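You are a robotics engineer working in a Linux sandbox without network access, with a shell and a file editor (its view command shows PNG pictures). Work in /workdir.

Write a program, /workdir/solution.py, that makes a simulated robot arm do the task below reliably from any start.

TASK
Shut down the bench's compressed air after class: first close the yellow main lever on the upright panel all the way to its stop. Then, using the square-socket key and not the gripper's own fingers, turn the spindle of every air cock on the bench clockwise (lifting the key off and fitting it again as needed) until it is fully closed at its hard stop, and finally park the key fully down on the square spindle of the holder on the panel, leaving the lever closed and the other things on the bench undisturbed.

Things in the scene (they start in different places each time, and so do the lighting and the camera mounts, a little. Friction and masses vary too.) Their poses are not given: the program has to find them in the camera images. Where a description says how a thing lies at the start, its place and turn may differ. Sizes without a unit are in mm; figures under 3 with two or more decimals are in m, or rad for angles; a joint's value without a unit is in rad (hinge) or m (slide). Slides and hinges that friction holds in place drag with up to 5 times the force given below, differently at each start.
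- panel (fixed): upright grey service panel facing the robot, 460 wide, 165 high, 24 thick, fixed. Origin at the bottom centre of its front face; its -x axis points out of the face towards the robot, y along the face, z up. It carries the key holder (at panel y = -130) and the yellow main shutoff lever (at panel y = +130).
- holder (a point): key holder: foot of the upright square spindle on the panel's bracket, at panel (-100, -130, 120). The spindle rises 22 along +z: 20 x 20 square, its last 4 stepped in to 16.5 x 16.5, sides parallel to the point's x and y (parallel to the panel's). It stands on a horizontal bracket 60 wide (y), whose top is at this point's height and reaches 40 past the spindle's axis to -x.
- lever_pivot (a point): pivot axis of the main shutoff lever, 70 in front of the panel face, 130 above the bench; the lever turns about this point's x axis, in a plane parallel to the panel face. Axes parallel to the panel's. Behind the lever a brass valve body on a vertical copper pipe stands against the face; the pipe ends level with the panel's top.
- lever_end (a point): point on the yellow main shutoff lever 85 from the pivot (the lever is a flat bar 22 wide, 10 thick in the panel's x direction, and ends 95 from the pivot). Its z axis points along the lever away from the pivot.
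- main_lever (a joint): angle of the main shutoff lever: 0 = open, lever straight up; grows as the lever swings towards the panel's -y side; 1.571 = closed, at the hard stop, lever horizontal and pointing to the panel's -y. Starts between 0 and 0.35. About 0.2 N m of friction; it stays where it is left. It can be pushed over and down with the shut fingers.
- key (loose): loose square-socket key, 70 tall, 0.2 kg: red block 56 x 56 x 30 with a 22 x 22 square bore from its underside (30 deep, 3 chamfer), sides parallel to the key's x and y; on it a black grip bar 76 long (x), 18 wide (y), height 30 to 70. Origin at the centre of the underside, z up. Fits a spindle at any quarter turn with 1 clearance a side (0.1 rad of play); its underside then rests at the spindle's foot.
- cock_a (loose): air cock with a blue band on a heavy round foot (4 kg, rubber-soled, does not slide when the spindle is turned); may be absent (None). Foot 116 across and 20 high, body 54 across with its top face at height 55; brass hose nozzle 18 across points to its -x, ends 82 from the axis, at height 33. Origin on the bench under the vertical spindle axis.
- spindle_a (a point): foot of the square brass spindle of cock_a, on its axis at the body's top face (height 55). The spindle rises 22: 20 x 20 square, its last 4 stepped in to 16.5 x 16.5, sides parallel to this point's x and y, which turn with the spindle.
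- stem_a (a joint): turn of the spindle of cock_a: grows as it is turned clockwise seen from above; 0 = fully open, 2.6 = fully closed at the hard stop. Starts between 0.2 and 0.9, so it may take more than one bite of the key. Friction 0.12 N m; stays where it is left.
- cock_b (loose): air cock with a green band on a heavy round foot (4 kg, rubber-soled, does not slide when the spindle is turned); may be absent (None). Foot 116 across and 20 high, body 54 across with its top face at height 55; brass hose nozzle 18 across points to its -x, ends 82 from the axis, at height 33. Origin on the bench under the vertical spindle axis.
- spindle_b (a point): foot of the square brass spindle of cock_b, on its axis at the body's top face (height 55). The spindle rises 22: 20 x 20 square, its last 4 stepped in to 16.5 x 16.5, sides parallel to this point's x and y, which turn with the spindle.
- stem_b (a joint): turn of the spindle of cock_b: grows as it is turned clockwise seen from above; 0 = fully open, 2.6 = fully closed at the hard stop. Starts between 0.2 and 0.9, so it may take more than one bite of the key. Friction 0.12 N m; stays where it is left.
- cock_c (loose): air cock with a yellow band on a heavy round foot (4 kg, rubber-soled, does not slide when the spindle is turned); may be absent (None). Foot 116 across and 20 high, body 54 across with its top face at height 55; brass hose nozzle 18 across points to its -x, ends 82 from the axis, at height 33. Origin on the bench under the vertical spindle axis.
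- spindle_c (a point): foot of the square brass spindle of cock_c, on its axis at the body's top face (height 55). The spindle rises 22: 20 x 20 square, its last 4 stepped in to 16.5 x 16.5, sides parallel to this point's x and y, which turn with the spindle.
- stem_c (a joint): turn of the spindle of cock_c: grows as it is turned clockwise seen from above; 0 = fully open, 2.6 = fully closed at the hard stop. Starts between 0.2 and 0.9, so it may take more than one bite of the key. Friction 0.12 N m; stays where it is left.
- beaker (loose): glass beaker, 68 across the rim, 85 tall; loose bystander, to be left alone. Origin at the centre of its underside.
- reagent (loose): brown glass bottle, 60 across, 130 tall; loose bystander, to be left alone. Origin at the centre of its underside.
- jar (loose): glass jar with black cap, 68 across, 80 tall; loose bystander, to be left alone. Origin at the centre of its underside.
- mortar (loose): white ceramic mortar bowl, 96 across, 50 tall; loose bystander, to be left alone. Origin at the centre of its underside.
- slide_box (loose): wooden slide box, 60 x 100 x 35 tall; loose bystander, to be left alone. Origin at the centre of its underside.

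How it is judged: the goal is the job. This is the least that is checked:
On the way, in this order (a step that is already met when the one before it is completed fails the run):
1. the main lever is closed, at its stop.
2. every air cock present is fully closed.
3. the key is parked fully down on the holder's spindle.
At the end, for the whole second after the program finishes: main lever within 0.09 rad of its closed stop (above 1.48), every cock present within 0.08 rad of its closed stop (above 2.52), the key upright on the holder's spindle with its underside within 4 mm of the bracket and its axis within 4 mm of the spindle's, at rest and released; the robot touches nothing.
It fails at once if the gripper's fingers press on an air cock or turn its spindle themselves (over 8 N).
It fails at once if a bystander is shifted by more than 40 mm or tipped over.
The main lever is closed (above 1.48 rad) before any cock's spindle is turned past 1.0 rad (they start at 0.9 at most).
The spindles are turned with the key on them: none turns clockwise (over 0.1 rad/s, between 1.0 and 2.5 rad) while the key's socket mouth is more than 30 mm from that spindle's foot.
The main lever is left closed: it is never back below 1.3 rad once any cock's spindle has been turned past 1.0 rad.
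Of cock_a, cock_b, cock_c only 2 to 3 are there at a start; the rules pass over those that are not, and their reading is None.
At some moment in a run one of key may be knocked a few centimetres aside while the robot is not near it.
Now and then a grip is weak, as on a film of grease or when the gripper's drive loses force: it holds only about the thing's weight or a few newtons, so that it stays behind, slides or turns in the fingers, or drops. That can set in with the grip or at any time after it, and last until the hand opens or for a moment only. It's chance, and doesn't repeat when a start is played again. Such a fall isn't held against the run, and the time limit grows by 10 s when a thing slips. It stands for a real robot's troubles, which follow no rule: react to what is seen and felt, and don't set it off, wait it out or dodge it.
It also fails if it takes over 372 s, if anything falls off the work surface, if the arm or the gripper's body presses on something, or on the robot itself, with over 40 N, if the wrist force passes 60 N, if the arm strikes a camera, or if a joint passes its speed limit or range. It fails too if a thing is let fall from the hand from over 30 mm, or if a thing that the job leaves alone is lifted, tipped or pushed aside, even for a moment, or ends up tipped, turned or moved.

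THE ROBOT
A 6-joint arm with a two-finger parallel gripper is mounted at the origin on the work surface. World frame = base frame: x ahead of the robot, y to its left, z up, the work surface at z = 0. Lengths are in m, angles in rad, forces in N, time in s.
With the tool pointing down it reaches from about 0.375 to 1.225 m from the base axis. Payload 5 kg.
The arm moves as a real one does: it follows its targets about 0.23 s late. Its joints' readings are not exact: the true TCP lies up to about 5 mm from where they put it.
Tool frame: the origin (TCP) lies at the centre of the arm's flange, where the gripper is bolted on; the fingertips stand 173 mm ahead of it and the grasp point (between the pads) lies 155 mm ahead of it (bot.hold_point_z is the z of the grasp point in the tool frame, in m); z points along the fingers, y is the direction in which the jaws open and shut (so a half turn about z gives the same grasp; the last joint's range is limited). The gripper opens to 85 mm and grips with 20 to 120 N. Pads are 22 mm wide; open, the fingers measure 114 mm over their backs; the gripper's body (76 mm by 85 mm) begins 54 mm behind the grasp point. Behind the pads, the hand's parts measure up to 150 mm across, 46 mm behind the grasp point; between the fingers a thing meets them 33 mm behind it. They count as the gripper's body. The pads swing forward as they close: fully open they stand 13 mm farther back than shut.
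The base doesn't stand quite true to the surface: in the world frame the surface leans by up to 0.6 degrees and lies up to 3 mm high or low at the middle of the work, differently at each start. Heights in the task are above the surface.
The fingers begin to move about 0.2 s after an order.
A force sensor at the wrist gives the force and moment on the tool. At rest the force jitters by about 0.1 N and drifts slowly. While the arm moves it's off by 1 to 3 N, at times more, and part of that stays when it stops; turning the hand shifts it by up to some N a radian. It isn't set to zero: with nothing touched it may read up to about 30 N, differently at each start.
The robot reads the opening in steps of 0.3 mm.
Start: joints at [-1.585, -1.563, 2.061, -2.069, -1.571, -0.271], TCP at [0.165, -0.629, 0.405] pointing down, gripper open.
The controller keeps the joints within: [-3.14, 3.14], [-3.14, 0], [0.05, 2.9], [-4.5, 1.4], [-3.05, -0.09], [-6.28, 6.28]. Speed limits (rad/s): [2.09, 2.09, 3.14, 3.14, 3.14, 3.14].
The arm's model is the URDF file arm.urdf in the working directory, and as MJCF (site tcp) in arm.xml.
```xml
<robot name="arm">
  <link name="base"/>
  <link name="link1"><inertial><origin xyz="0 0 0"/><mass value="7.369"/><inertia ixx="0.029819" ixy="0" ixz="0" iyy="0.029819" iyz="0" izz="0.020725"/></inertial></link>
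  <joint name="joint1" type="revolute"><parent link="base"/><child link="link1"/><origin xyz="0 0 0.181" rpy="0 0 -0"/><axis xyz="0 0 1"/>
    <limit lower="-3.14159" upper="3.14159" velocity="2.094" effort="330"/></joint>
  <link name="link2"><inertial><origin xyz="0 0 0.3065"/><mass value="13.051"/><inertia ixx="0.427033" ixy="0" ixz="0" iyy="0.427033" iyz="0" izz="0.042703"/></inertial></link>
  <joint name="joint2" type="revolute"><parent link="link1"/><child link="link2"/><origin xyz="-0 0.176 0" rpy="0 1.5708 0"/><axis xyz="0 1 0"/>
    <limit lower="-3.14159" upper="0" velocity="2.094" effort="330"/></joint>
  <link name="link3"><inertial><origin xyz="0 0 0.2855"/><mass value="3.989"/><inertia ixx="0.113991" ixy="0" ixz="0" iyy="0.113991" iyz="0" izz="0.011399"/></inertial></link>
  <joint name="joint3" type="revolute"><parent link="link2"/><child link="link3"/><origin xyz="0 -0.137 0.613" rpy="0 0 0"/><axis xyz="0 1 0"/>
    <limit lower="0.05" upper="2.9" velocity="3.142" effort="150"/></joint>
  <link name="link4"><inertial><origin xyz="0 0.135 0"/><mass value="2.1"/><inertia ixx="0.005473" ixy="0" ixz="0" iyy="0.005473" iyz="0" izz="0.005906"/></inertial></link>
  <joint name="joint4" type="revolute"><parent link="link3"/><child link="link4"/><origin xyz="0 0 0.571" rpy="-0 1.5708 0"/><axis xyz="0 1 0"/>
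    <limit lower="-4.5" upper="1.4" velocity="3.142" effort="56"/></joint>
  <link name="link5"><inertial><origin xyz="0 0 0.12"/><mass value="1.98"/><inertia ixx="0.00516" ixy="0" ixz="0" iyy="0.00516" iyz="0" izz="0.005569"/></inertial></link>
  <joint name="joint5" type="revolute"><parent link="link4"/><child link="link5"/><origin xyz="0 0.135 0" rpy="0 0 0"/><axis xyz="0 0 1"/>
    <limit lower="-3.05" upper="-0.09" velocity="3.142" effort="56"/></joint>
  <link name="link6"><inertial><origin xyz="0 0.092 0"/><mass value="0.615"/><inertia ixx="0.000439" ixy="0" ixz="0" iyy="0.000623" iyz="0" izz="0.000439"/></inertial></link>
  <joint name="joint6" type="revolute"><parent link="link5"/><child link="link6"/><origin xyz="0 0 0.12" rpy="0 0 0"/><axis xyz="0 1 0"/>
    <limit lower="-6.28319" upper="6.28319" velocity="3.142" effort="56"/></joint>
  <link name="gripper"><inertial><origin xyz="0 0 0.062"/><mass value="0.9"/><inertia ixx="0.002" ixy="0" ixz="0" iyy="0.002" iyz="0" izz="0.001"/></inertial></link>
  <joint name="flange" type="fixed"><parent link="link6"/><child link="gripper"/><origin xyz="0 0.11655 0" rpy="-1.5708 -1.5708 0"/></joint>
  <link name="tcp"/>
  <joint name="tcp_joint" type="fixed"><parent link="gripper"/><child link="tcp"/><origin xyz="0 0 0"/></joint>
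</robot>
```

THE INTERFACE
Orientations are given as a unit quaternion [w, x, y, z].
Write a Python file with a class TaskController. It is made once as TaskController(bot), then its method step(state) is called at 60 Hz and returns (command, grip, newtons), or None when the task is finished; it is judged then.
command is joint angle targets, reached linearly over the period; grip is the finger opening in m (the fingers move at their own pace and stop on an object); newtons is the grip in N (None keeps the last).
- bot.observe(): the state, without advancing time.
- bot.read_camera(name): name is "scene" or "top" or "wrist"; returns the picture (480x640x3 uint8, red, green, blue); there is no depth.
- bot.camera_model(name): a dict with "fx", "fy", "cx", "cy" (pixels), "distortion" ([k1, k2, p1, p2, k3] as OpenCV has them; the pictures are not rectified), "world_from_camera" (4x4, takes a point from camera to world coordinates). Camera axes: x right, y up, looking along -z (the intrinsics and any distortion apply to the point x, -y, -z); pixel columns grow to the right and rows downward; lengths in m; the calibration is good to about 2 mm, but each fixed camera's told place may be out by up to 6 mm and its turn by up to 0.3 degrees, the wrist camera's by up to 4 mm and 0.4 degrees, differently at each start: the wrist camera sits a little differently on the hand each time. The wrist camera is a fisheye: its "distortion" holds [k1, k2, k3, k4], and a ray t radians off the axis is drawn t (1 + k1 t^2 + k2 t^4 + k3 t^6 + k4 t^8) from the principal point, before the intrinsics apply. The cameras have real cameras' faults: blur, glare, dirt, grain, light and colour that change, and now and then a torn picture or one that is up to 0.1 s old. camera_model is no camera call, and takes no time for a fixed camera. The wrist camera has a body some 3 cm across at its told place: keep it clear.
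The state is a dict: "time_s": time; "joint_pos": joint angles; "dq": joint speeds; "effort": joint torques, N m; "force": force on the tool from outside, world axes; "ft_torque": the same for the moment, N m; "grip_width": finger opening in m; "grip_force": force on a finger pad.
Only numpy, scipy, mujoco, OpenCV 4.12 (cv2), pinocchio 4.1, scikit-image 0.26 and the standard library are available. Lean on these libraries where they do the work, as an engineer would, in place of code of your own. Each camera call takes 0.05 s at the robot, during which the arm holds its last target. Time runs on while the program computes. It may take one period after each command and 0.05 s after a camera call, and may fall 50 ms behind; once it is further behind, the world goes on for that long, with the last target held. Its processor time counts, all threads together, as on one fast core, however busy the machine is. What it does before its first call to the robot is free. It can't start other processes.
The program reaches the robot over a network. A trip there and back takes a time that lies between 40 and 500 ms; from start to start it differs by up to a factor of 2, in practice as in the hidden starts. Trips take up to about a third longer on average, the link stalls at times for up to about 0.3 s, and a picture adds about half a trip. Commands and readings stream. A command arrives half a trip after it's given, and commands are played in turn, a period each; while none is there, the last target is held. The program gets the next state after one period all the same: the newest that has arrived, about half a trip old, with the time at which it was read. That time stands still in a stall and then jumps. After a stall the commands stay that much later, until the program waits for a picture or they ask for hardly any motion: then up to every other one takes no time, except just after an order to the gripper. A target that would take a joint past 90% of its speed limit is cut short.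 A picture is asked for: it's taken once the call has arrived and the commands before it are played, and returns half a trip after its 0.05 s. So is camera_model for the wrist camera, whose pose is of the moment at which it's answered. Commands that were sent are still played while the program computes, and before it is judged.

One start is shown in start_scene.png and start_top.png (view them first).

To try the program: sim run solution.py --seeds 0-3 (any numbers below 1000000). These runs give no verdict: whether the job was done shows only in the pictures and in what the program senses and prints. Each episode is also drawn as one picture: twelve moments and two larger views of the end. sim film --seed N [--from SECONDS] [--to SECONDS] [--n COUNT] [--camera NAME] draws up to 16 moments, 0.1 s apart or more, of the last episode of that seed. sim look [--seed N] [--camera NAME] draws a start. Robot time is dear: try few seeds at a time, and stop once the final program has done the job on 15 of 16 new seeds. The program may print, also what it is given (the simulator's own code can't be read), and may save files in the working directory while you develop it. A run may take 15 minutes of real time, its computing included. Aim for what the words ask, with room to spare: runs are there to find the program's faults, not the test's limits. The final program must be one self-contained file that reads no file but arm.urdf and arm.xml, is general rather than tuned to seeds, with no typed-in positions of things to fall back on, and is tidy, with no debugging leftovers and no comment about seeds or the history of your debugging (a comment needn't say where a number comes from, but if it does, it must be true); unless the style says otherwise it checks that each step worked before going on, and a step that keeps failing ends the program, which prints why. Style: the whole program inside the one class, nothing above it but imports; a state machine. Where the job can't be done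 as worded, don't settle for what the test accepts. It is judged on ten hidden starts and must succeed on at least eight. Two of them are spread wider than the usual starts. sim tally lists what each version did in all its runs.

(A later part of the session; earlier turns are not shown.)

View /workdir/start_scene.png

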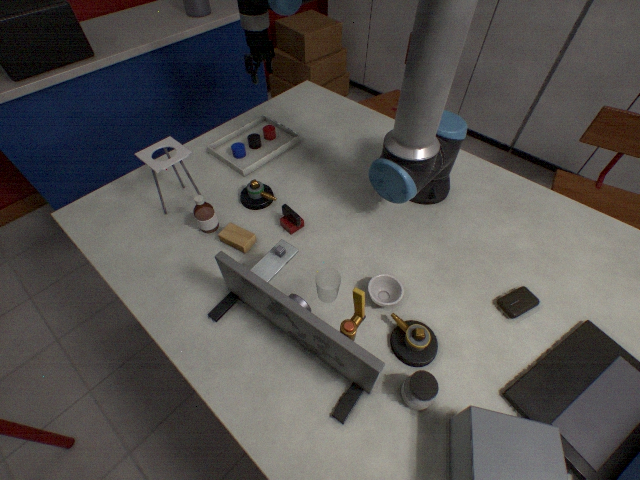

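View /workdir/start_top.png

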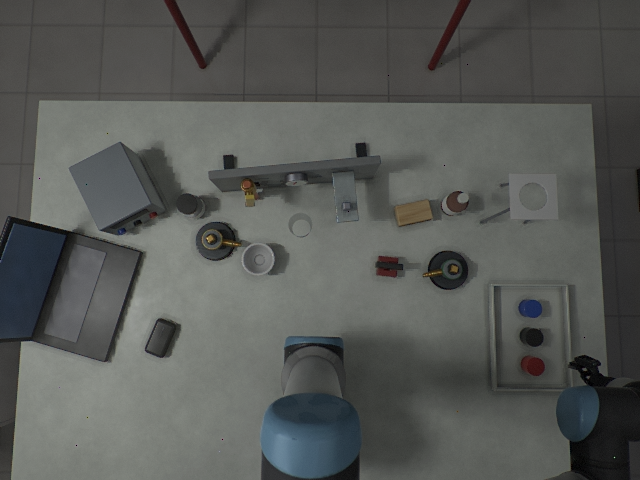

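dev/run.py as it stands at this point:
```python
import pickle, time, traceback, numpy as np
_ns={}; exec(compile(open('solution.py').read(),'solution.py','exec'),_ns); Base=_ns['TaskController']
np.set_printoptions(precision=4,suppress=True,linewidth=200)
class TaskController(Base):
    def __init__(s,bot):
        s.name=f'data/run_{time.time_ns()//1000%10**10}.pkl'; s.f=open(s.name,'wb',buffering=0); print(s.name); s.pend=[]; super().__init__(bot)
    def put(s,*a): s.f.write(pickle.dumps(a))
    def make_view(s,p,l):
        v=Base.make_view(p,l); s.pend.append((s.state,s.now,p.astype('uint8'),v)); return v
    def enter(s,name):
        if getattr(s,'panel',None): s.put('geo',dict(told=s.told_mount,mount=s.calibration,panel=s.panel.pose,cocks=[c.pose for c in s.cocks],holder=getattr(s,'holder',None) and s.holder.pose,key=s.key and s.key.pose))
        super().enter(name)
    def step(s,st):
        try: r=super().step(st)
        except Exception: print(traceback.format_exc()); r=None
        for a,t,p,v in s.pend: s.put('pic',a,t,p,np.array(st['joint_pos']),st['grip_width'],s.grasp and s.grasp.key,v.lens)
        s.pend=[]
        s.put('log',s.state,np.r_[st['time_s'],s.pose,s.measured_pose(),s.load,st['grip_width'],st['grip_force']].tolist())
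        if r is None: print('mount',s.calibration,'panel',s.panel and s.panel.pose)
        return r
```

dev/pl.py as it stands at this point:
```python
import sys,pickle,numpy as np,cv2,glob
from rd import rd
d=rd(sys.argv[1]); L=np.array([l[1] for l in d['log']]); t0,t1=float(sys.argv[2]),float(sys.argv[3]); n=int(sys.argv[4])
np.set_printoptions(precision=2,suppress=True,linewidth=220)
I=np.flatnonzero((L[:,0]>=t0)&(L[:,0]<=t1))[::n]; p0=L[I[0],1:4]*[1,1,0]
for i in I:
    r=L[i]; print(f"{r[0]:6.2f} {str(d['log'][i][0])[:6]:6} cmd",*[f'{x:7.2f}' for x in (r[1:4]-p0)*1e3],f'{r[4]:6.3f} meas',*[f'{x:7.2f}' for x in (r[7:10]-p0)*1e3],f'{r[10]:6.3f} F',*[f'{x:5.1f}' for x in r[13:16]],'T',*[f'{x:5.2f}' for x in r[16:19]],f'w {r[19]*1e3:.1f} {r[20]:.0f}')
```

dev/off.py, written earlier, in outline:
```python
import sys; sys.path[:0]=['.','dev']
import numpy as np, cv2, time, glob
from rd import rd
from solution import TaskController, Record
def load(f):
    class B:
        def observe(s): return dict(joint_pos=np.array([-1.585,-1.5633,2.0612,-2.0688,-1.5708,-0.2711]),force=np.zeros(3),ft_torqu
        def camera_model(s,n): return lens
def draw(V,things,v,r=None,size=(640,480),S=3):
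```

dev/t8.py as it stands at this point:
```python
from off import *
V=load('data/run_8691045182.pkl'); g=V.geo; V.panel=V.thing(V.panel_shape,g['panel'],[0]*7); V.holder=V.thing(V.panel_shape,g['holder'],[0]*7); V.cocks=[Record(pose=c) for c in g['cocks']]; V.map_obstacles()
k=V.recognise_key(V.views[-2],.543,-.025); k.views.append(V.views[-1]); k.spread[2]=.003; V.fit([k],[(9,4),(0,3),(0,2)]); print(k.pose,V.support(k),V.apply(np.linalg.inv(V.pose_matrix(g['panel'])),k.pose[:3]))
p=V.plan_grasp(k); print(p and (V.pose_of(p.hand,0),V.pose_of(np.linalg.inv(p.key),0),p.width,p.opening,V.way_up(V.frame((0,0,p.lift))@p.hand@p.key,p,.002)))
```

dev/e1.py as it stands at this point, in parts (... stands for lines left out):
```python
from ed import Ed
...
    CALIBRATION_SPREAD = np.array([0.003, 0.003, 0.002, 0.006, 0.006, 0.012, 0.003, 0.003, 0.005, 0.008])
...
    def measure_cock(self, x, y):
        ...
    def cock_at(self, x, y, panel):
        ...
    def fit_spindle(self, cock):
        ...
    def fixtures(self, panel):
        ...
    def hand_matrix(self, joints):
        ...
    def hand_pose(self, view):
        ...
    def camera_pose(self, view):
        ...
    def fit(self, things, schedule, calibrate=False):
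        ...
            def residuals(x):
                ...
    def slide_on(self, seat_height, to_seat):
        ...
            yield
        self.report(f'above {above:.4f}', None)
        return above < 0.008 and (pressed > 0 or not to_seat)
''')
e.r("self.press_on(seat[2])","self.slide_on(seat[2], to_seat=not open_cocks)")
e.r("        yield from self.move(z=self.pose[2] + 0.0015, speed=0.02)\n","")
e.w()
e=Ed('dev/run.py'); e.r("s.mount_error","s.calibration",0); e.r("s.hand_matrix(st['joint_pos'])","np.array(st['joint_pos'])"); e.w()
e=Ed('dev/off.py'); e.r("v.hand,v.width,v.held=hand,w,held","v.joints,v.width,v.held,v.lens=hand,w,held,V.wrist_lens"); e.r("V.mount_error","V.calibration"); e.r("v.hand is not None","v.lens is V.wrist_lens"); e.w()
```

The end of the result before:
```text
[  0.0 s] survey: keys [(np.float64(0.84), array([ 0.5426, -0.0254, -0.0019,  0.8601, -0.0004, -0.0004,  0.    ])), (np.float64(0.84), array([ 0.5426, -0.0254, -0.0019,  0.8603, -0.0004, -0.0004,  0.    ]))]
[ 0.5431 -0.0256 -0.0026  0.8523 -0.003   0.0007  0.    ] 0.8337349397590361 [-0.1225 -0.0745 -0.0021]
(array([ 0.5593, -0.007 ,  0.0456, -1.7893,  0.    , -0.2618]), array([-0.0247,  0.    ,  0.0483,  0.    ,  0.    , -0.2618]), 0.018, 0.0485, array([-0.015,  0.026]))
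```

```bash
cd /workdir; cat > dev/sc.py <<'E'
exec(open('dev/run.py').read()); Logged=TaskController
class TaskController(Logged):
    topples=[(0,-1.15),(1.1,0)]
    def fit_key(s):
        if s.topples:
            t=s.topples.pop(0); x,y,yaw=s.free_spot(True)
            if t[0]: yaw+=np.pi/2*1; 
            if t[0]: yaw-=np.pi
            yield from s.travel(x,y,.2,s.nearest_turn(yaw)); yield from s.move(tilt=t,turn_speed=.6)
            h=s.on_bench(x,y)[2]-s.apply(s.frame(rotvec=(*t,0)),s.key_corners)[:,2].min()
            yield from s.move(z=h+.008,speed=.1); yield from s.settle(); s.grasp.opening=.07; s.tries.clear()
            if not s.topples:
                s.cocks[0].pose[0]+=.003; s.cocks[1].pose[6]+=.14; s.holder.pose[1]+=.0025
            return s.report(f'TOPPLE {t}','let_go')
        return (yield from super().fit_key())
E
(sim run dev/sc.py --seeds 20 > o1.txt &  sim run dev/run.py --seeds 126,128,182 > o2.txt; wait); cat o1.txt o2.txt | grep -v -e ' grip \[' | cut -c1-600
```

```text
seed 20: ran (366.44 s, 14.5 s of it while the program computed)
  peaks (forces smoothed over 0.04 s; joint_speed as a share of its limit): {'wrist_N': 37.35, 'joint_speed': 0.89}
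  printed:
    data/run_9203661048.pkl
    [ 13.8 s] measure_panel: lever at 0.14 rad
    [ 33.4 s] close_lever: stop felt at 1.64 rad, lever seen at 1.55 rad
    [ 55.0 s] measure_cocks: stems at 0.70, 0.63 rad
    [ 60.5 s] find_key: keys [(np.float64(0.89), array([ 0.4123,  0.2649,  0.0005,  0.3465, -0.0015, -0.    ,  0.    ])), (np.float64(0.9), array([ 0.4123,  0.2648,  0.0005,  0.3452, -0.0015, -0.0001,  0.    ]))]
    [ 82.1 s] fit_key: TOPPLE (0, -1.15)
    [ 90.6 s] find_key: keys [(np.float64(0.63), array([ 0.3196, -0.2762,  0.0049,  1.2343, -0.0002, -0.0015,  0.    ])), (np.float64(0.62), array([ 0.3196, -0.276 ,  0.0048,  1.2332, -0.0003, -0.0014,  0.    ])), (np.float64(0.13), array([ 0.3104, -0.3035,  0.0174,  1.2787,  0.0057, -0.0372,  0.    ])), (np.float64(0.14), array([ 0.3104, -0.2638,  0.039 ,  0.3612,  1.4918, -0.0557,  0.    ])), (np.float64(0.0), array([ 0.309 , -0.2974,  0.0139,  2.802 ,  2.0514,  0.1124,  0.    ])), (np.float64(0.56), array([ 0.3217, -0.265 ,  0.0196,  4.4182, -0.0089,  1.4843,  0.    ])), (np.float64(0.63), 
    [ 95.5 s] grasp_key: the key has moved
    [ 98.7 s] find_key: keys [(np.float64(0.23), array([ 0.308 , -0.3002,  0.0044,  1.3204,  0.0012,  0.0002,  0.    ])), (np.float64(0.53), array([ 0.3173, -0.276 ,  0.0054,  1.2247,  0.0005, -0.0005,  0.    ])), (np.float64(0.19), array([ 0.3071, -0.3019,  0.0165,  1.2877,  0.0643, -0.0466,  0.    ])), (np.float64(0.37), array([ 0.3032, -0.3087,  0.0138,  2.6263,  1.6877,  0.0734,  0.    ])), (np.float64(0.45), array([ 0.3079, -0.3056,  0.0081,  2.7427,  1.8367,  0.0879,  0.    ])), (np.float64(0.62), array([ 0.3205, -0.2637,  0.0239,  4.4245, -0.0238,  1.3331,  0.    ])), (np.float64(0.27),
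    [115.1 s] lift_key: awkward grasp: standing the key on a free spot first
    [142.3 s] find_key: keys [(np.float64(0.82), array([ 0.3253, -0.2823,  0.0031,  0.8968,  0.0006,  0.0003,  0.    ])), (np.float64(0.82), array([ 0.3253, -0.2822,  0.003 ,  0.8965,  0.0006,  0.0002,  0.    ]))]
    [163.7 s] fit_key: TOPPLE (1.1, 0)
    [170.3 s] find_key: keys [(np.float64(0.41), array([ 0.2852, -0.3233,  0.0049,  2.3071,  0.0001, -0.0003,  0.    ])), (np.float64(0.12), array([ 0.3204, -0.2859,  0.0046,  0.9568,  0.0001, -0.0001,  0.    ])), (np.float64(0.38), array([ 0.2984, -0.3161,  0.0423,  2.3702, -0.0454, -0.139 ,  0.    ])), (np.float64(0.65), array([ 0.2981, -0.3139,  0.036 ,  5.5208,  2.085 ,  0.0471,  0.    ])), (np.float64(0.65), array([ 0.2981, -0.3139,  0.0362,  5.5209,  2.0878,  0.0468,  0.    ])), (np.float64(0.34), array([ 0.2961, -0.3116,  0.0311,  4.2011,  0.0286,  1.662 ,  0.    ])), (np.float64(0.23),
    [186.7 s] lift_key: awkward grasp: standing the key on a free spot first
    [212.5 s] find_key: keys [(np.float64(0.83), array([ 0.3109, -0.298 ,  0.002 ,  2.435 , -0.003 ,  0.0007,  0.    ])), (np.float64(0.11), array([ 0.3159, -0.2849,  0.0047,  0.0709,  0.0004,  0.0004,  0.    ]))]
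    [226.1 s] fit_key: namespace(yaw=np.float64(1.9471987022563644), turn=1.832595714594046, last=True, way_in=array([0., 0.])) 0.012
    [250.0 s] turn_key: turned to 2.68 rad, stop felt
    [254.4 s] check_cock: stem seen at 2.77 rad, closed
    [254.4 s] fit_key: namespace(yaw=np.float64(1.5672854340642735), turn=1.3744467859455345, last=False, way_in=array([0., 0.])) 0.012
    [279.3 s] turn_key: turned to 2.07 rad
    [286.2 s] check_cock: stem seen at 2.25 rad
    [286.2 s] fit_key: namespace(yaw=np.float64(1.6756556381055736), turn=0.4254240051736178, last=True, way_in=array([0., 0.])) 0.012
    [306.1 s] turn_key: turned to 2.65 rad, stop felt
    [310.5 s] check_cock: stem seen at 2.69 rad, closed
    [336.9 s] release_key: the key is not down on the holder
    [340.6 s] find_key: keys [(np.float64(0.72), array([ 0.5635, -0.1124,  0.1226,  1.6471,  0.001 ,  0.0001,  0.    ])), (np.float64(0.0), array([ 0.5452, -0.0615,  0.0035, -0.0176,  0.    ,  0.    ,  0.    ])), (0.0, array([0.524 , 0.021 , 0.0034, 0.    , 0.    , 0.    , 0.    ])), (np.float64(0.0), array([ 0.541 , -0.0918,  0.0038,  0.2247, -0.0001, -0.0001,  0.    ]))]
    [354.7 s] lift_key: awkward grasp: standing the key on a free spot first
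    [365.0 s] set_down: giving up: out of time
    mount [-0.002   0.0004  0.0007  0.0017 -0.0053  0.0085  0.0049 -0.0035  0.0033 -0.0092] panel [ 0.6638  0.0129  0.0029  0.0081 -0.0073 -0.0012  1.571 ]
seed 20 drawn, picture: /workdir/pics/film_30_20.png
1 run
seed 126: ran (204.42 s, 8.26 s of it while the program computed)
  peaks (forces smoothed over 0.04 s; joint_speed as a share of its limit): {'wrist_N': 54.63, 'joint_speed': 0.83}
  printed:
    data/run_9203609309.pkl
    [ 14.2 s] measure_panel: lever at 0.14 rad
    [ 31.2 s] close_lever: stop felt at 1.57 rad, lever seen at 1.54 rad
    [ 53.3 s] measure_cocks: stems at 0.84, 0.54 rad
    [ 60.7 s] find_key: keys [(np.float64(0.89), array([ 0.5426, -0.0254, -0.0018,  0.865 , -0.001 , -0.0005,  0.    ])), (np.float64(0.87), array([ 0.5426, -0.0252, -0.0017,  0.8701, -0.0015, -0.0006,  0.    ]))]
    [ 68.9 s] grasp_key: touched something on the way down
    [ 75.5 s] find_key: keys [(np.float64(0.87), array([ 0.5429, -0.0251, -0.0014,  0.8621, -0.0021,  0.0005,  0.    ])), (np.float64(0.42), array([ 0.5572, -0.0084, -0.0006,  0.8506, -0.0016, -0.0001,  0.    ]))]
    [ 90.7 s] lift_key: awkward grasp: standing the key on a free spot first
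    [109.0 s] find_key: keys [(np.float64(0.87), array([ 0.2735,  0.2772, -0.0022,  2.3978, -0.001 ,  0.0007,  0.    ])), (np.float64(0.86), array([ 0.2735,  0.2772, -0.0022,  2.3976, -0.0009,  0.0007,  0.    ]))]
    [125.1 s] fit_key: namespace(yaw=np.float64(-1.7455381443958133), turn=1.7671458676442584, last=True, way_in=array([0., 0.])) 0.012
    [148.5 s] turn_key: turned to 2.65 rad, stop felt
    [153.0 s] check_cock: stem seen at 2.59 rad, closed
    [153.0 s] fit_key: namespace(yaw=np.float64(-0.860179668799276), turn=2.0616701789183014, last=True, way_in=array([0., 0.])) 0.012
    [177.2 s] turn_key: turned to 2.66 rad, stop felt
    [181.9 s] check_cock: stem seen at 2.61 rad, closed
    [203.0 s] release_key: done: lever closed, 2 cocks closed, key parked
    mount [ 0.0008  0.0021  0.0005 -0.0051  0.0014  0.009   0.0034 -0.002   0.0034 -0.0079] panel [ 0.658   0.0601 -0.0009  0.0955 -0.0063 -0.0005  1.571 ]
seed 128: ran (179.9 s, 6.28 s of it while the program computed)
  peaks (forces smoothed over 0.04 s; joint_speed as a share of its limit): {'wrist_N': 18.65, 'joint_speed': 0.76}
  printed:
    data/run_9203643519.pkl
    [ 13.3 s] measure_panel: lever at 0.06 rad
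    [ 29.8 s] close_lever: stop felt at 1.56 rad, lever seen at 1.53 rad
    [ 54.2 s] measure_cocks: stems at 0.39, 0.22 rad
    [ 59.8 s] find_key: keys [(np.float64(0.86), array([ 0.4577,  0.1467, -0.0003,  1.3366,  0.0003,  0.0005,  0.    ])), (np.float64(0.86), array([ 0.4577,  0.1467, -0.0003,  1.3368,  0.0004,  0.0005,  0.    ]))]
    [ 72.5 s] fit_key: namespace(yaw=np.float64(-1.5379089334814804), turn=2.3889194136672383, last=True, way_in=array([0., 0.])) 0.012
    [ 95.9 s] turn_key: turned to 2.64 rad, stop felt
    [100.4 s] check_cock: stem seen at 2.69 rad, closed
    [100.4 s] fit_key: namespace(yaw=np.float64(-0.2121406868940775), turn=1.1453723216212786, last=False, way_in=array([0., 0.])) 0.006
    [122.6 s] turn_key: turned to 1.53 rad
    [130.1 s] check_cock: stem seen at 1.52 rad
    [130.1 s] fit_key: namespace(yaw=np.float64(0.22151350328967645), turn=1.0799224746714913, last=True, way_in=array([-0.   , -0.005])) 0.006
    [150.5 s] turn_key: turned to 2.65 rad, stop felt
    [155.5 s] check_cock: stem seen at 2.64 rad, closed
    [178.5 s] release_key: done: lever closed, 2 cocks closed, key parked
    mount [-0.0045 -0.0012 -0.0003 -0.0042 -0.0069  0.0144  0.001  -0.0014  0.0032 -0.0084] panel [ 0.6128 -0.0577 -0.0008  0.1151  0.0033  0.0099  1.571 ]
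seed 182: ran (209.13 s, 7.97 s of it while the program computed)
  peaks (forces smoothed over 0.04 s; joint_speed as a share of its limit): {'wrist_N': 24.61, 'joint_speed': 0.73}
  printed:
    data/run_9203536381.pkl
    [ 14.5 s] measure_panel: lever at 0.01 rad
    [ 34.3 s] close_lever: stop felt at 1.63 rad, lever seen at 1.52 rad
    [ 57.3 s] measure_cocks: stems at 0.86, 0.34 rad
    [ 62.3 s] find_key: keys [(np.float64(0.87), array([ 0.4376,  0.1562,  0.0011,  2.1898,  0.001 , -0.    ,  0.    ])), (np.float64(0.87), array([0.4376, 0.1562, 0.0011, 2.1897, 0.001 , 0.    , 0.    ]))]
    [ 76.0 s] fit_key: namespace(yaw=np.float64(-1.3156434297658226), turn=2.2580197197676637, last=True, way_in=array([0., 0.])) 0.012
    [100.9 s] turn_key: turned to 2.67 rad, stop felt
    [105.1 s] check_cock: stem seen at 2.63 rad, closed
    [105.1 s] fit_key: namespace(yaw=np.float64(-0.05467876085297663), turn=0.2945243112740431, last=False, way_in=array([0.  , 0.01])) 0.001
    [113.1 s] fit_key: the key did not go down on the spindle
    [120.2 s] check_cock: stem seen at 1.03 rad
    [120.2 s] fit_key: namespace(yaw=np.float64(1.4310494735238468), turn=1.6689710972195775, last=True, way_in=array([-0.008 ,  0.0139])) 0.001
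    [126.7 s] fit_key: the key did not go down on the spindle
    [134.1 s] check_cock: stem seen at 0.85 rad
    [134.1 s] fit_key: namespace(yaw=np.float64(3.0503025422466115), turn=0.2617993877991494, last=False, way_in=array([0.  , 0.01])) 0.001
    [139.7 s] fit_key: the key did not go down on the spindle
    [149.2 s] check_cock: stem seen at 0.78 rad
    [149.2 s] fit_key: namespace(yaw=np.float64(-0.03384588536422939), turn=0.32724923474893675, last=False, way_in=array([0.  , 0.01])) 0.001
    [155.9 s] fit_key: the key did not go down on the spindle
    [162.7 s] check_cock: stem seen at 1.00 rad
    [162.7 s] fit_key: namespace(yaw=np.float64(3.026894831504465), turn=0.2617993877991494, last=False, way_in=array([0.   , 0.016])) 0.001
    [170.1 s] fit_key: the key did not go down on the spindle
    [177.8 s] check_cock: stem seen at 0.85 rad
    [177.8 s] fit_key: namespace(yaw=np.float64(3.0619328767795073), turn=0.2945243112740431, last=False, way_in=array([0.  , 0.01])) 0.001
    [184.2 s] fit_key: the key did not go down on the spindle
    [193.7 s] check_cock: stem seen at 0.84 rad
    [193.7 s] fit_key: namespace(yaw=np.float64(-0.0570528446629579), turn=0.2945243112740431, last=False, way_in=array([0.  , 0.01])) 0.001
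    [200.5 s] fit_key: the key did not go down on the spindle
    [207.6 s] check_cock: stem seen at 1.04 rad
    [207.6 s] check_cock: giving up: fit_key keeps failing
    mount [-0.0028  0.0017  0.0006 -0.003   0.0003  0.0118  0.001  -0.002   0.0026 -0.0069] panel [ 0.7125  0.0064  0.0028  0.0018 -0.0033 -0.0057  1.571 ]
seed 126 drawn, picture: /workdir/pics/film_33_126.png
seed 128 drawn, picture: /workdir/pics/film_33_128.png
seed 182 drawn, picture: /workdir/pics/film_33_182.png
3 run
```

```bash
cd /workdir; python dev/pl.py data/run_9203609309.pkl 67.8 70 6; echo; python dev/pl.py data/run_9203536381.pkl 111 114 10; echo; python dev/pl.py data/run_9203536381.pkl 124.5 127.5 10; cat > dev/t8.py <<'E'
from off import *
for f in ('data/run_9203661048.pkl','data/run_9203609309.pkl','data/run_9203643519.pkl'):
    d=rd(f); L=np.array([l[1] for l in d['log']]); dt=L[6:,0]-L[:-6,0]; w=np.abs(L[6:,10]-L[:-6,10])/np.maximum(dt,.09); i=w.argmax(); print(f,w[i],L[i,0],d['log'][i][0])
ims=[]
V=load('data/run_9203536381.pkl'); g=V.geo; G=[x[0] for x in rd('data/run_9203536381.pkl')['geo'] if x[0]['holder'] is not None][0]
c=min(G['cocks'],key=lambda c:np.hypot(*(c[:2]-G['panel'][:2]))); print(c,V.apply(np.linalg.inv(V.pose_matrix(g['panel'])),c[:3]),V.apply(np.linalg.inv(V.pose_matrix(g['holder'])),c[:3]))
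t=V.thing(V.cock_shape,c,[0]*7); t.others=V.fixtures(Record(pose=G['panel'])); P=V.thing(V.panel_shape,G['panel'],[0]*7)
for v in V.views[1:]:
    if v.state in('measure_cocks','check_cock') and np.hypot(*(c[:2]-V.hand_pose(v)[:2,3]))<.058: ims.append(draw(V,[t],v,60))
V=load('data/run_9203609309.pkl'); G=[x[0] for x in rd('data/run_9203609309.pkl')['geo'] if x[0]['key'] is not None][1]
sheet('m1.png',ims[:12])
E
python dev/t8.py; sim film --seed 126 --from 68 --to 69.5 --n 6 --camera wrist
```

View /workdir/m1.png

```text
 67.80 grasp_ cmd    0.00    0.00   79.51  4.493 meas    2.30   -0.97   81.86  4.492 F  -2.9  -3.9  33.3 T -3.16  0.43 -0.35 w 48.4 15
 67.90 grasp_ cmd    0.00    0.00   79.51  4.493 meas    2.32   -0.94   81.87  4.492 F  -3.0  -4.0  33.4 T -3.19  0.44 -0.35 w 48.4 15
 68.00 grasp_ cmd    0.00    0.00   79.51  4.493 meas    2.32   -0.95   81.85  4.492 F  -2.9  -4.0  33.5 T -3.21  0.44 -0.36 w 48.4 15
 68.10 grasp_ cmd    0.00    0.00   79.51  4.493 meas    2.34   -0.95   81.85  4.492 F  -3.0  -4.0  33.6 T -3.21  0.44 -0.36 w 48.4 15
 68.20 grasp_ cmd    0.00    0.00   79.51  4.493 meas    2.32   -0.94   81.85  4.492 F  -3.0  -4.0  33.7 T -3.22  0.44 -0.36 w 48.4 15
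 68.29 grasp_ cmd    0.00    0.00   79.51  4.493 meas    2.33   -0.94   81.83  4.492 F  -3.1  -4.1  33.7 T -3.22  0.44 -0.36 w 48.4 15
 68.40 grasp_ cmd   -0.00   -0.00   79.50  4.493 meas    2.34   -0.93   81.84  4.492 F   0.0   0.0   0.1 T -0.00 -0.00  0.00 w 48.4 15
 68.50 grasp_ cmd   -0.03   -0.11   79.07  4.493 meas    2.32   -0.93   81.84  4.492 F   0.1  -0.1  -0.0 T  0.00 -0.00 -0.00 w 48.4 15
 68.60 grasp_ cmd   -0.08   -0.37   78.08  4.493 meas    2.36   -0.91   81.86  4.492 F  -0.1   0.0   0.0 T  0.00  0.00 -0.00 w 48.4 15
 68.70 grasp_ cmd   -0.17   -0.76   76.58  4.493 meas    2.35   -0.98   81.82  4.492 F   0.1  -0.1   0.3 T -0.03  0.01 -0.00 w 48.4 16
 68.80 grasp_ cmd   -0.28   -1.27   74.67  4.493 meas    2.46   -1.13   81.66  4.492 F  -0.3  -0.4   2.4 T -0.29  0.07 -0.03 w 48.4 17
 68.90 let_go cmd    2.71   -1.44   81.29  4.492 meas    2.71   -1.44   81.29  4.492 F  -1.2  -1.3   7.8 T -0.99  0.24 -0.11 w 48.4 20
 68.99 let_go cmd    2.71   -1.44   81.29  4.492 meas    3.17   -1.85   80.78  4.492 F  -0.7  -2.1  13.8 T -1.70 -0.06 -0.06 w 48.4 23
 69.10 let_go cmd    2.71   -1.44   81.29  4.492 meas    3.93   -2.60   79.92  4.491 F   1.0  -4.3  19.1 T -2.65 -0.59  0.04 w 48.4 24
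 69.20 let_go cmd    2.71   -1.44   81.29  4.492 meas    1.41   -1.41   78.02  4.492 F   2.7   2.2 -26.0 T  2.68 -0.52  0.26 w 48.4 0
 69.30 let_go cmd    2.71   -1.44   81.29  4.492 meas    1.77   -1.37   79.30  4.492 F   3.4   3.1 -32.6 T  3.56 -0.54  0.30 w 54.3 0
 69.40 let_go cmd    2.74   -1.29   81.84  4.492 meas    2.35   -1.42   80.42  4.492 F   3.7   3.4 -33.2 T  3.67 -0.55  0.32 w 61.4 0
 69.49 let_go cmd    2.87   -0.60   84.45  4.492 meas    2.51   -1.44   80.87  4.492 F   3.6   3.6 -33.4 T  3.68 -0.55  0.31 w 61.4 0
 69.59 let_go cmd    3.09    0.52   88.67  4.492 meas    2.65   -1.44   81.14  4.492 F   3.4   3.6 -33.5 T  3.68 -0.54  0.31 w 61.4 0
 69.70 let_go cmd    3.37    1.91   93.92  4.492 meas    2.65   -1.31   81.64  4.492 F   3.2   3.6 -33.8 T  3.68 -0.54  0.31 w 61.4 0
 69.80 let_go cmd    3.66    3.42   99.62  4.492 meas    2.74   -0.90   83.25  4.492 F   3.5   3.2 -33.8 T  3.68 -0.55  0.31 w 61.4 0
 69.90 let_go cmd    3.95    4.89  105.17  4.492 meas    2.91   -0.11   86.22  4.492 F   3.3   3.5 -33.8 T  3.68 -0.54  0.32 w 61.4 0
 70.00 let_go cmd    4.20    6.16  109.98  4.492 meas    3.18    0.96   90.43  4.492 F   3.1   3.5 -34.1 T  3.68 -0.54  0.32 w 61.4 0

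111.01 fit_ke cmd    0.00    0.00   83.28 -0.055 meas   -0.17    0.05   83.35 -0.055 F  -1.7  -2.1   0.1 T  0.27 -0.21  0.09 w 15.9 98
111.17 fit_ke cmd    0.00    0.00   83.28 -0.055 meas   -0.14    0.04   83.20 -0.055 F  -1.7  -1.9  -0.0 T  0.27 -0.20  0.09 w 15.9 98
111.33 fit_ke cmd    0.00   -0.04   83.28 -0.055 meas   -0.14    0.04   83.16 -0.055 F  -0.0  -0.1   0.1 T  0.00  0.00 -0.00 w 15.9 98
111.50 fit_ke cmd    0.00   -0.42   83.28 -0.055 meas   -0.10    0.08   83.17 -0.055 F   0.0   0.1   0.0 T -0.00  0.00 -0.00 w 15.9 98
111.67 fit_ke cmd    0.00   -1.16   83.28 -0.055 meas   -0.15   -0.04   83.14 -0.055 F   0.0  -0.0  -0.1 T  0.00  0.00 -0.00 w 15.9 98
111.83 fit_ke cmd    0.00   -2.17   83.28 -0.055 meas   -0.14   -0.33   83.14 -0.055 F   0.0   0.1   0.0 T  0.00 -0.00  0.00 w 15.9 98
112.01 fit_ke cmd    0.00   -3.37   83.28 -0.055 meas   -0.12   -1.02   83.15 -0.055 F  -0.2   0.0   0.0 T  0.00 -0.01  0.00 w 15.9 98
112.17 fit_ke cmd    0.00   -4.67   83.28 -0.055 meas   -0.14   -1.96   83.15 -0.055 F  -0.0  -0.0  -0.1 T  0.00 -0.00 -0.00 w 15.9 98
112.34 fit_ke cmd    0.00   -5.99   83.28 -0.055 meas   -0.13   -3.08   83.15 -0.055 F  -0.1  -0.1  -0.0 T  0.00 -0.00 -0.00 w 15.9 98
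112.51 fit_ke cmd    0.00   -7.25   83.28 -0.055 meas   -0.15   -4.37   83.13 -0.055 F  -0.3   0.1   0.2 T  0.00 -0.01  0.00 w 15.9 98
112.67 fit_ke cmd    0.00   -8.36   83.28 -0.055 meas   -0.15   -5.59   83.12 -0.055 F  -0.2   0.0  -0.0 T  0.00 -0.01 -0.00 w 15.9 98
112.83 fit_ke cmd    0.00   -9.25   83.28 -0.055 meas   -0.11   -6.87   83.15 -0.055 F  -0.1  -0.2   0.1 T -0.00 -0.00 -0.00 w 15.9 98
113.01 fit_ke cmd    0.00   -9.82   83.28 -0.055 meas   -0.21   -7.74   83.06 -0.055 F  -0.4   4.1   0.5 T  1.24 -0.00  0.09 w 15.9 98
113.17 lift_k cmd   -0.23   -7.85   83.28 -0.054 meas   -0.25   -8.22   82.97 -0.054 F  -0.1  10.2   1.5 T  3.11 -0.04  0.21 w 15.9 98
113.34 lift_k cmd   -0.23   -7.85   83.28 -0.054 meas   -0.31   -8.04   82.90 -0.054 F   0.8  10.3   0.8 T  3.18 -0.33  0.23 w 15.9 98
113.51 lift_k cmd   -0.23   -7.85   83.28 -0.054 meas   -0.41   -7.69   82.97 -0.054 F   0.9   5.4  -0.4 T  1.72 -0.31  0.14 w 15.9 98
113.67 lift_k cmd   -0.23   -7.85   83.28 -0.054 meas   -0.44   -7.58   83.03 -0.054 F   0.5   3.7  -0.5 T  1.21 -0.19  0.10 w 15.9 98
113.84 lift_k cmd   -0.23   -7.85   83.28 -0.054 meas   -0.41   -7.51   83.07 -0.054 F   0.4   3.3  -0.5 T  1.09 -0.15  0.09 w 15.9 98

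124.51 fit_ke cmd    0.00    0.00   83.28  1.431 meas   -0.32    0.38   83.13  1.431 F  -0.1  -0.1   0.1 T -0.00  0.00 -0.00 w 15.9 98
124.68 fit_ke cmd    0.27   -0.47   83.28  1.431 meas   -0.30    0.30   83.12  1.431 F   0.1  -0.0   0.0 T -0.00  0.00 -0.00 w 15.9 98
124.85 fit_ke cmd    0.65   -1.12   83.28  1.431 meas   -0.11    0.05   83.17  1.431 F  -0.0  -0.0  -0.1 T  0.00  0.01 -0.00 w 15.9 98
125.02 fit_ke cmd    1.11   -1.92   83.28  1.431 meas    0.11   -0.37   83.14  1.431 F   0.1   0.0   0.0 T -0.00  0.00 -0.00 w 15.9 98
125.18 fit_ke cmd    1.65   -2.85   83.28  1.431 meas    0.45   -0.95   83.13  1.431 F  -0.2   0.2   0.1 T -0.00  0.00  0.00 w 15.9 98
125.35 fit_ke cmd    2.24   -3.88   83.28  1.431 meas    0.93   -1.73   83.17  1.431 F  -0.1  -0.1   0.2 T  0.00  0.00  0.00 w 15.9 98
125.51 fit_ke cmd    2.87   -4.97   83.28  1.431 meas    1.39   -2.59   83.14  1.431 F  -0.2   0.0   0.2 T  0.00 -0.00  0.00 w 15.9 98
125.67 fit_ke cmd    3.53   -6.11   83.28  1.431 meas    1.97   -3.59   83.16  1.431 F  -0.2  -0.1   0.2 T  0.00 -0.00  0.00 w 15.9 98
125.85 fit_ke cmd    4.19   -7.25   83.28  1.431 meas    2.60   -4.71   83.15  1.431 F  -0.0   0.1   0.2 T -0.00  0.00  0.00 w 15.9 98
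126.02 fit_ke cmd    4.84   -8.39   83.28  1.431 meas    3.26   -5.81   83.14  1.431 F   0.1   0.5   0.0 T -0.01  0.01 -0.00 w 15.9 98
126.17 fit_ke cmd    5.47   -9.47   83.28  1.431 meas    3.88   -6.89   83.13  1.431 F  -0.0   0.4  -0.0 T -0.01  0.01 -0.00 w 15.9 98
126.35 fit_ke cmd    6.06  -10.49   83.28  1.431 meas    4.56   -8.08   83.12  1.431 F   0.2  -0.2   0.2 T -0.00  0.00 -0.01 w 15.9 98
126.51 fit_ke cmd    6.59  -11.41   83.28  1.431 meas    5.17   -9.12   83.15  1.431 F  -0.1   0.5   0.2 T  0.09  0.02  0.01 w 15.9 98
126.68 fit_ke cmd    7.04  -12.20   83.28  1.431 meas    5.62   -9.81   82.98  1.431 F  -1.0   5.0   0.8 T  1.54  0.24  0.08 w 15.9 98
126.84 lift_k cmd    5.67   -9.86   83.29  1.431 meas    5.84  -10.66   82.73  1.431 F  -0.8   2.3  -4.6 T  0.91  0.26  0.04 w 15.9 98
127.02 lift_k cmd    5.67   -9.86   83.29  1.431 meas    5.50  -10.57   82.39  1.431 F   0.9  -1.0  -9.5 T -0.03 -0.16  0.02 w 15.6 98
127.17 lift_k cmd    5.67   -9.86   83.29  1.431 meas    5.20   -9.92   82.56  1.431 F   0.4  -1.0  -7.4 T -0.07 -0.08  0.01 w 15.6 98
127.35 lift_k cmd    5.67   -9.86   83.29  1.431 meas    5.13   -9.72   82.69  1.431 F   0.2  -0.9  -5.6 T -0.06 -0.00 -0.00 w 15.6 98
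data/run_9203661048.pkl 1.9845399966706059 11.1167 measure_panel
data/run_9203609309.pkl 1.9773786264921003 11.5917 measure_panel
data/run_9203643519.pkl 1.9840737658141312 10.625 measure_panel
[ 0.5653 -0.0671  0.0038  2.3733 -0.0008  0.0039  0.8571] [-0.1473 -0.0732  0.0016] [-0.146  -0.0732  0.0012]
picture: /workdir/pics/part_0_126.png
```

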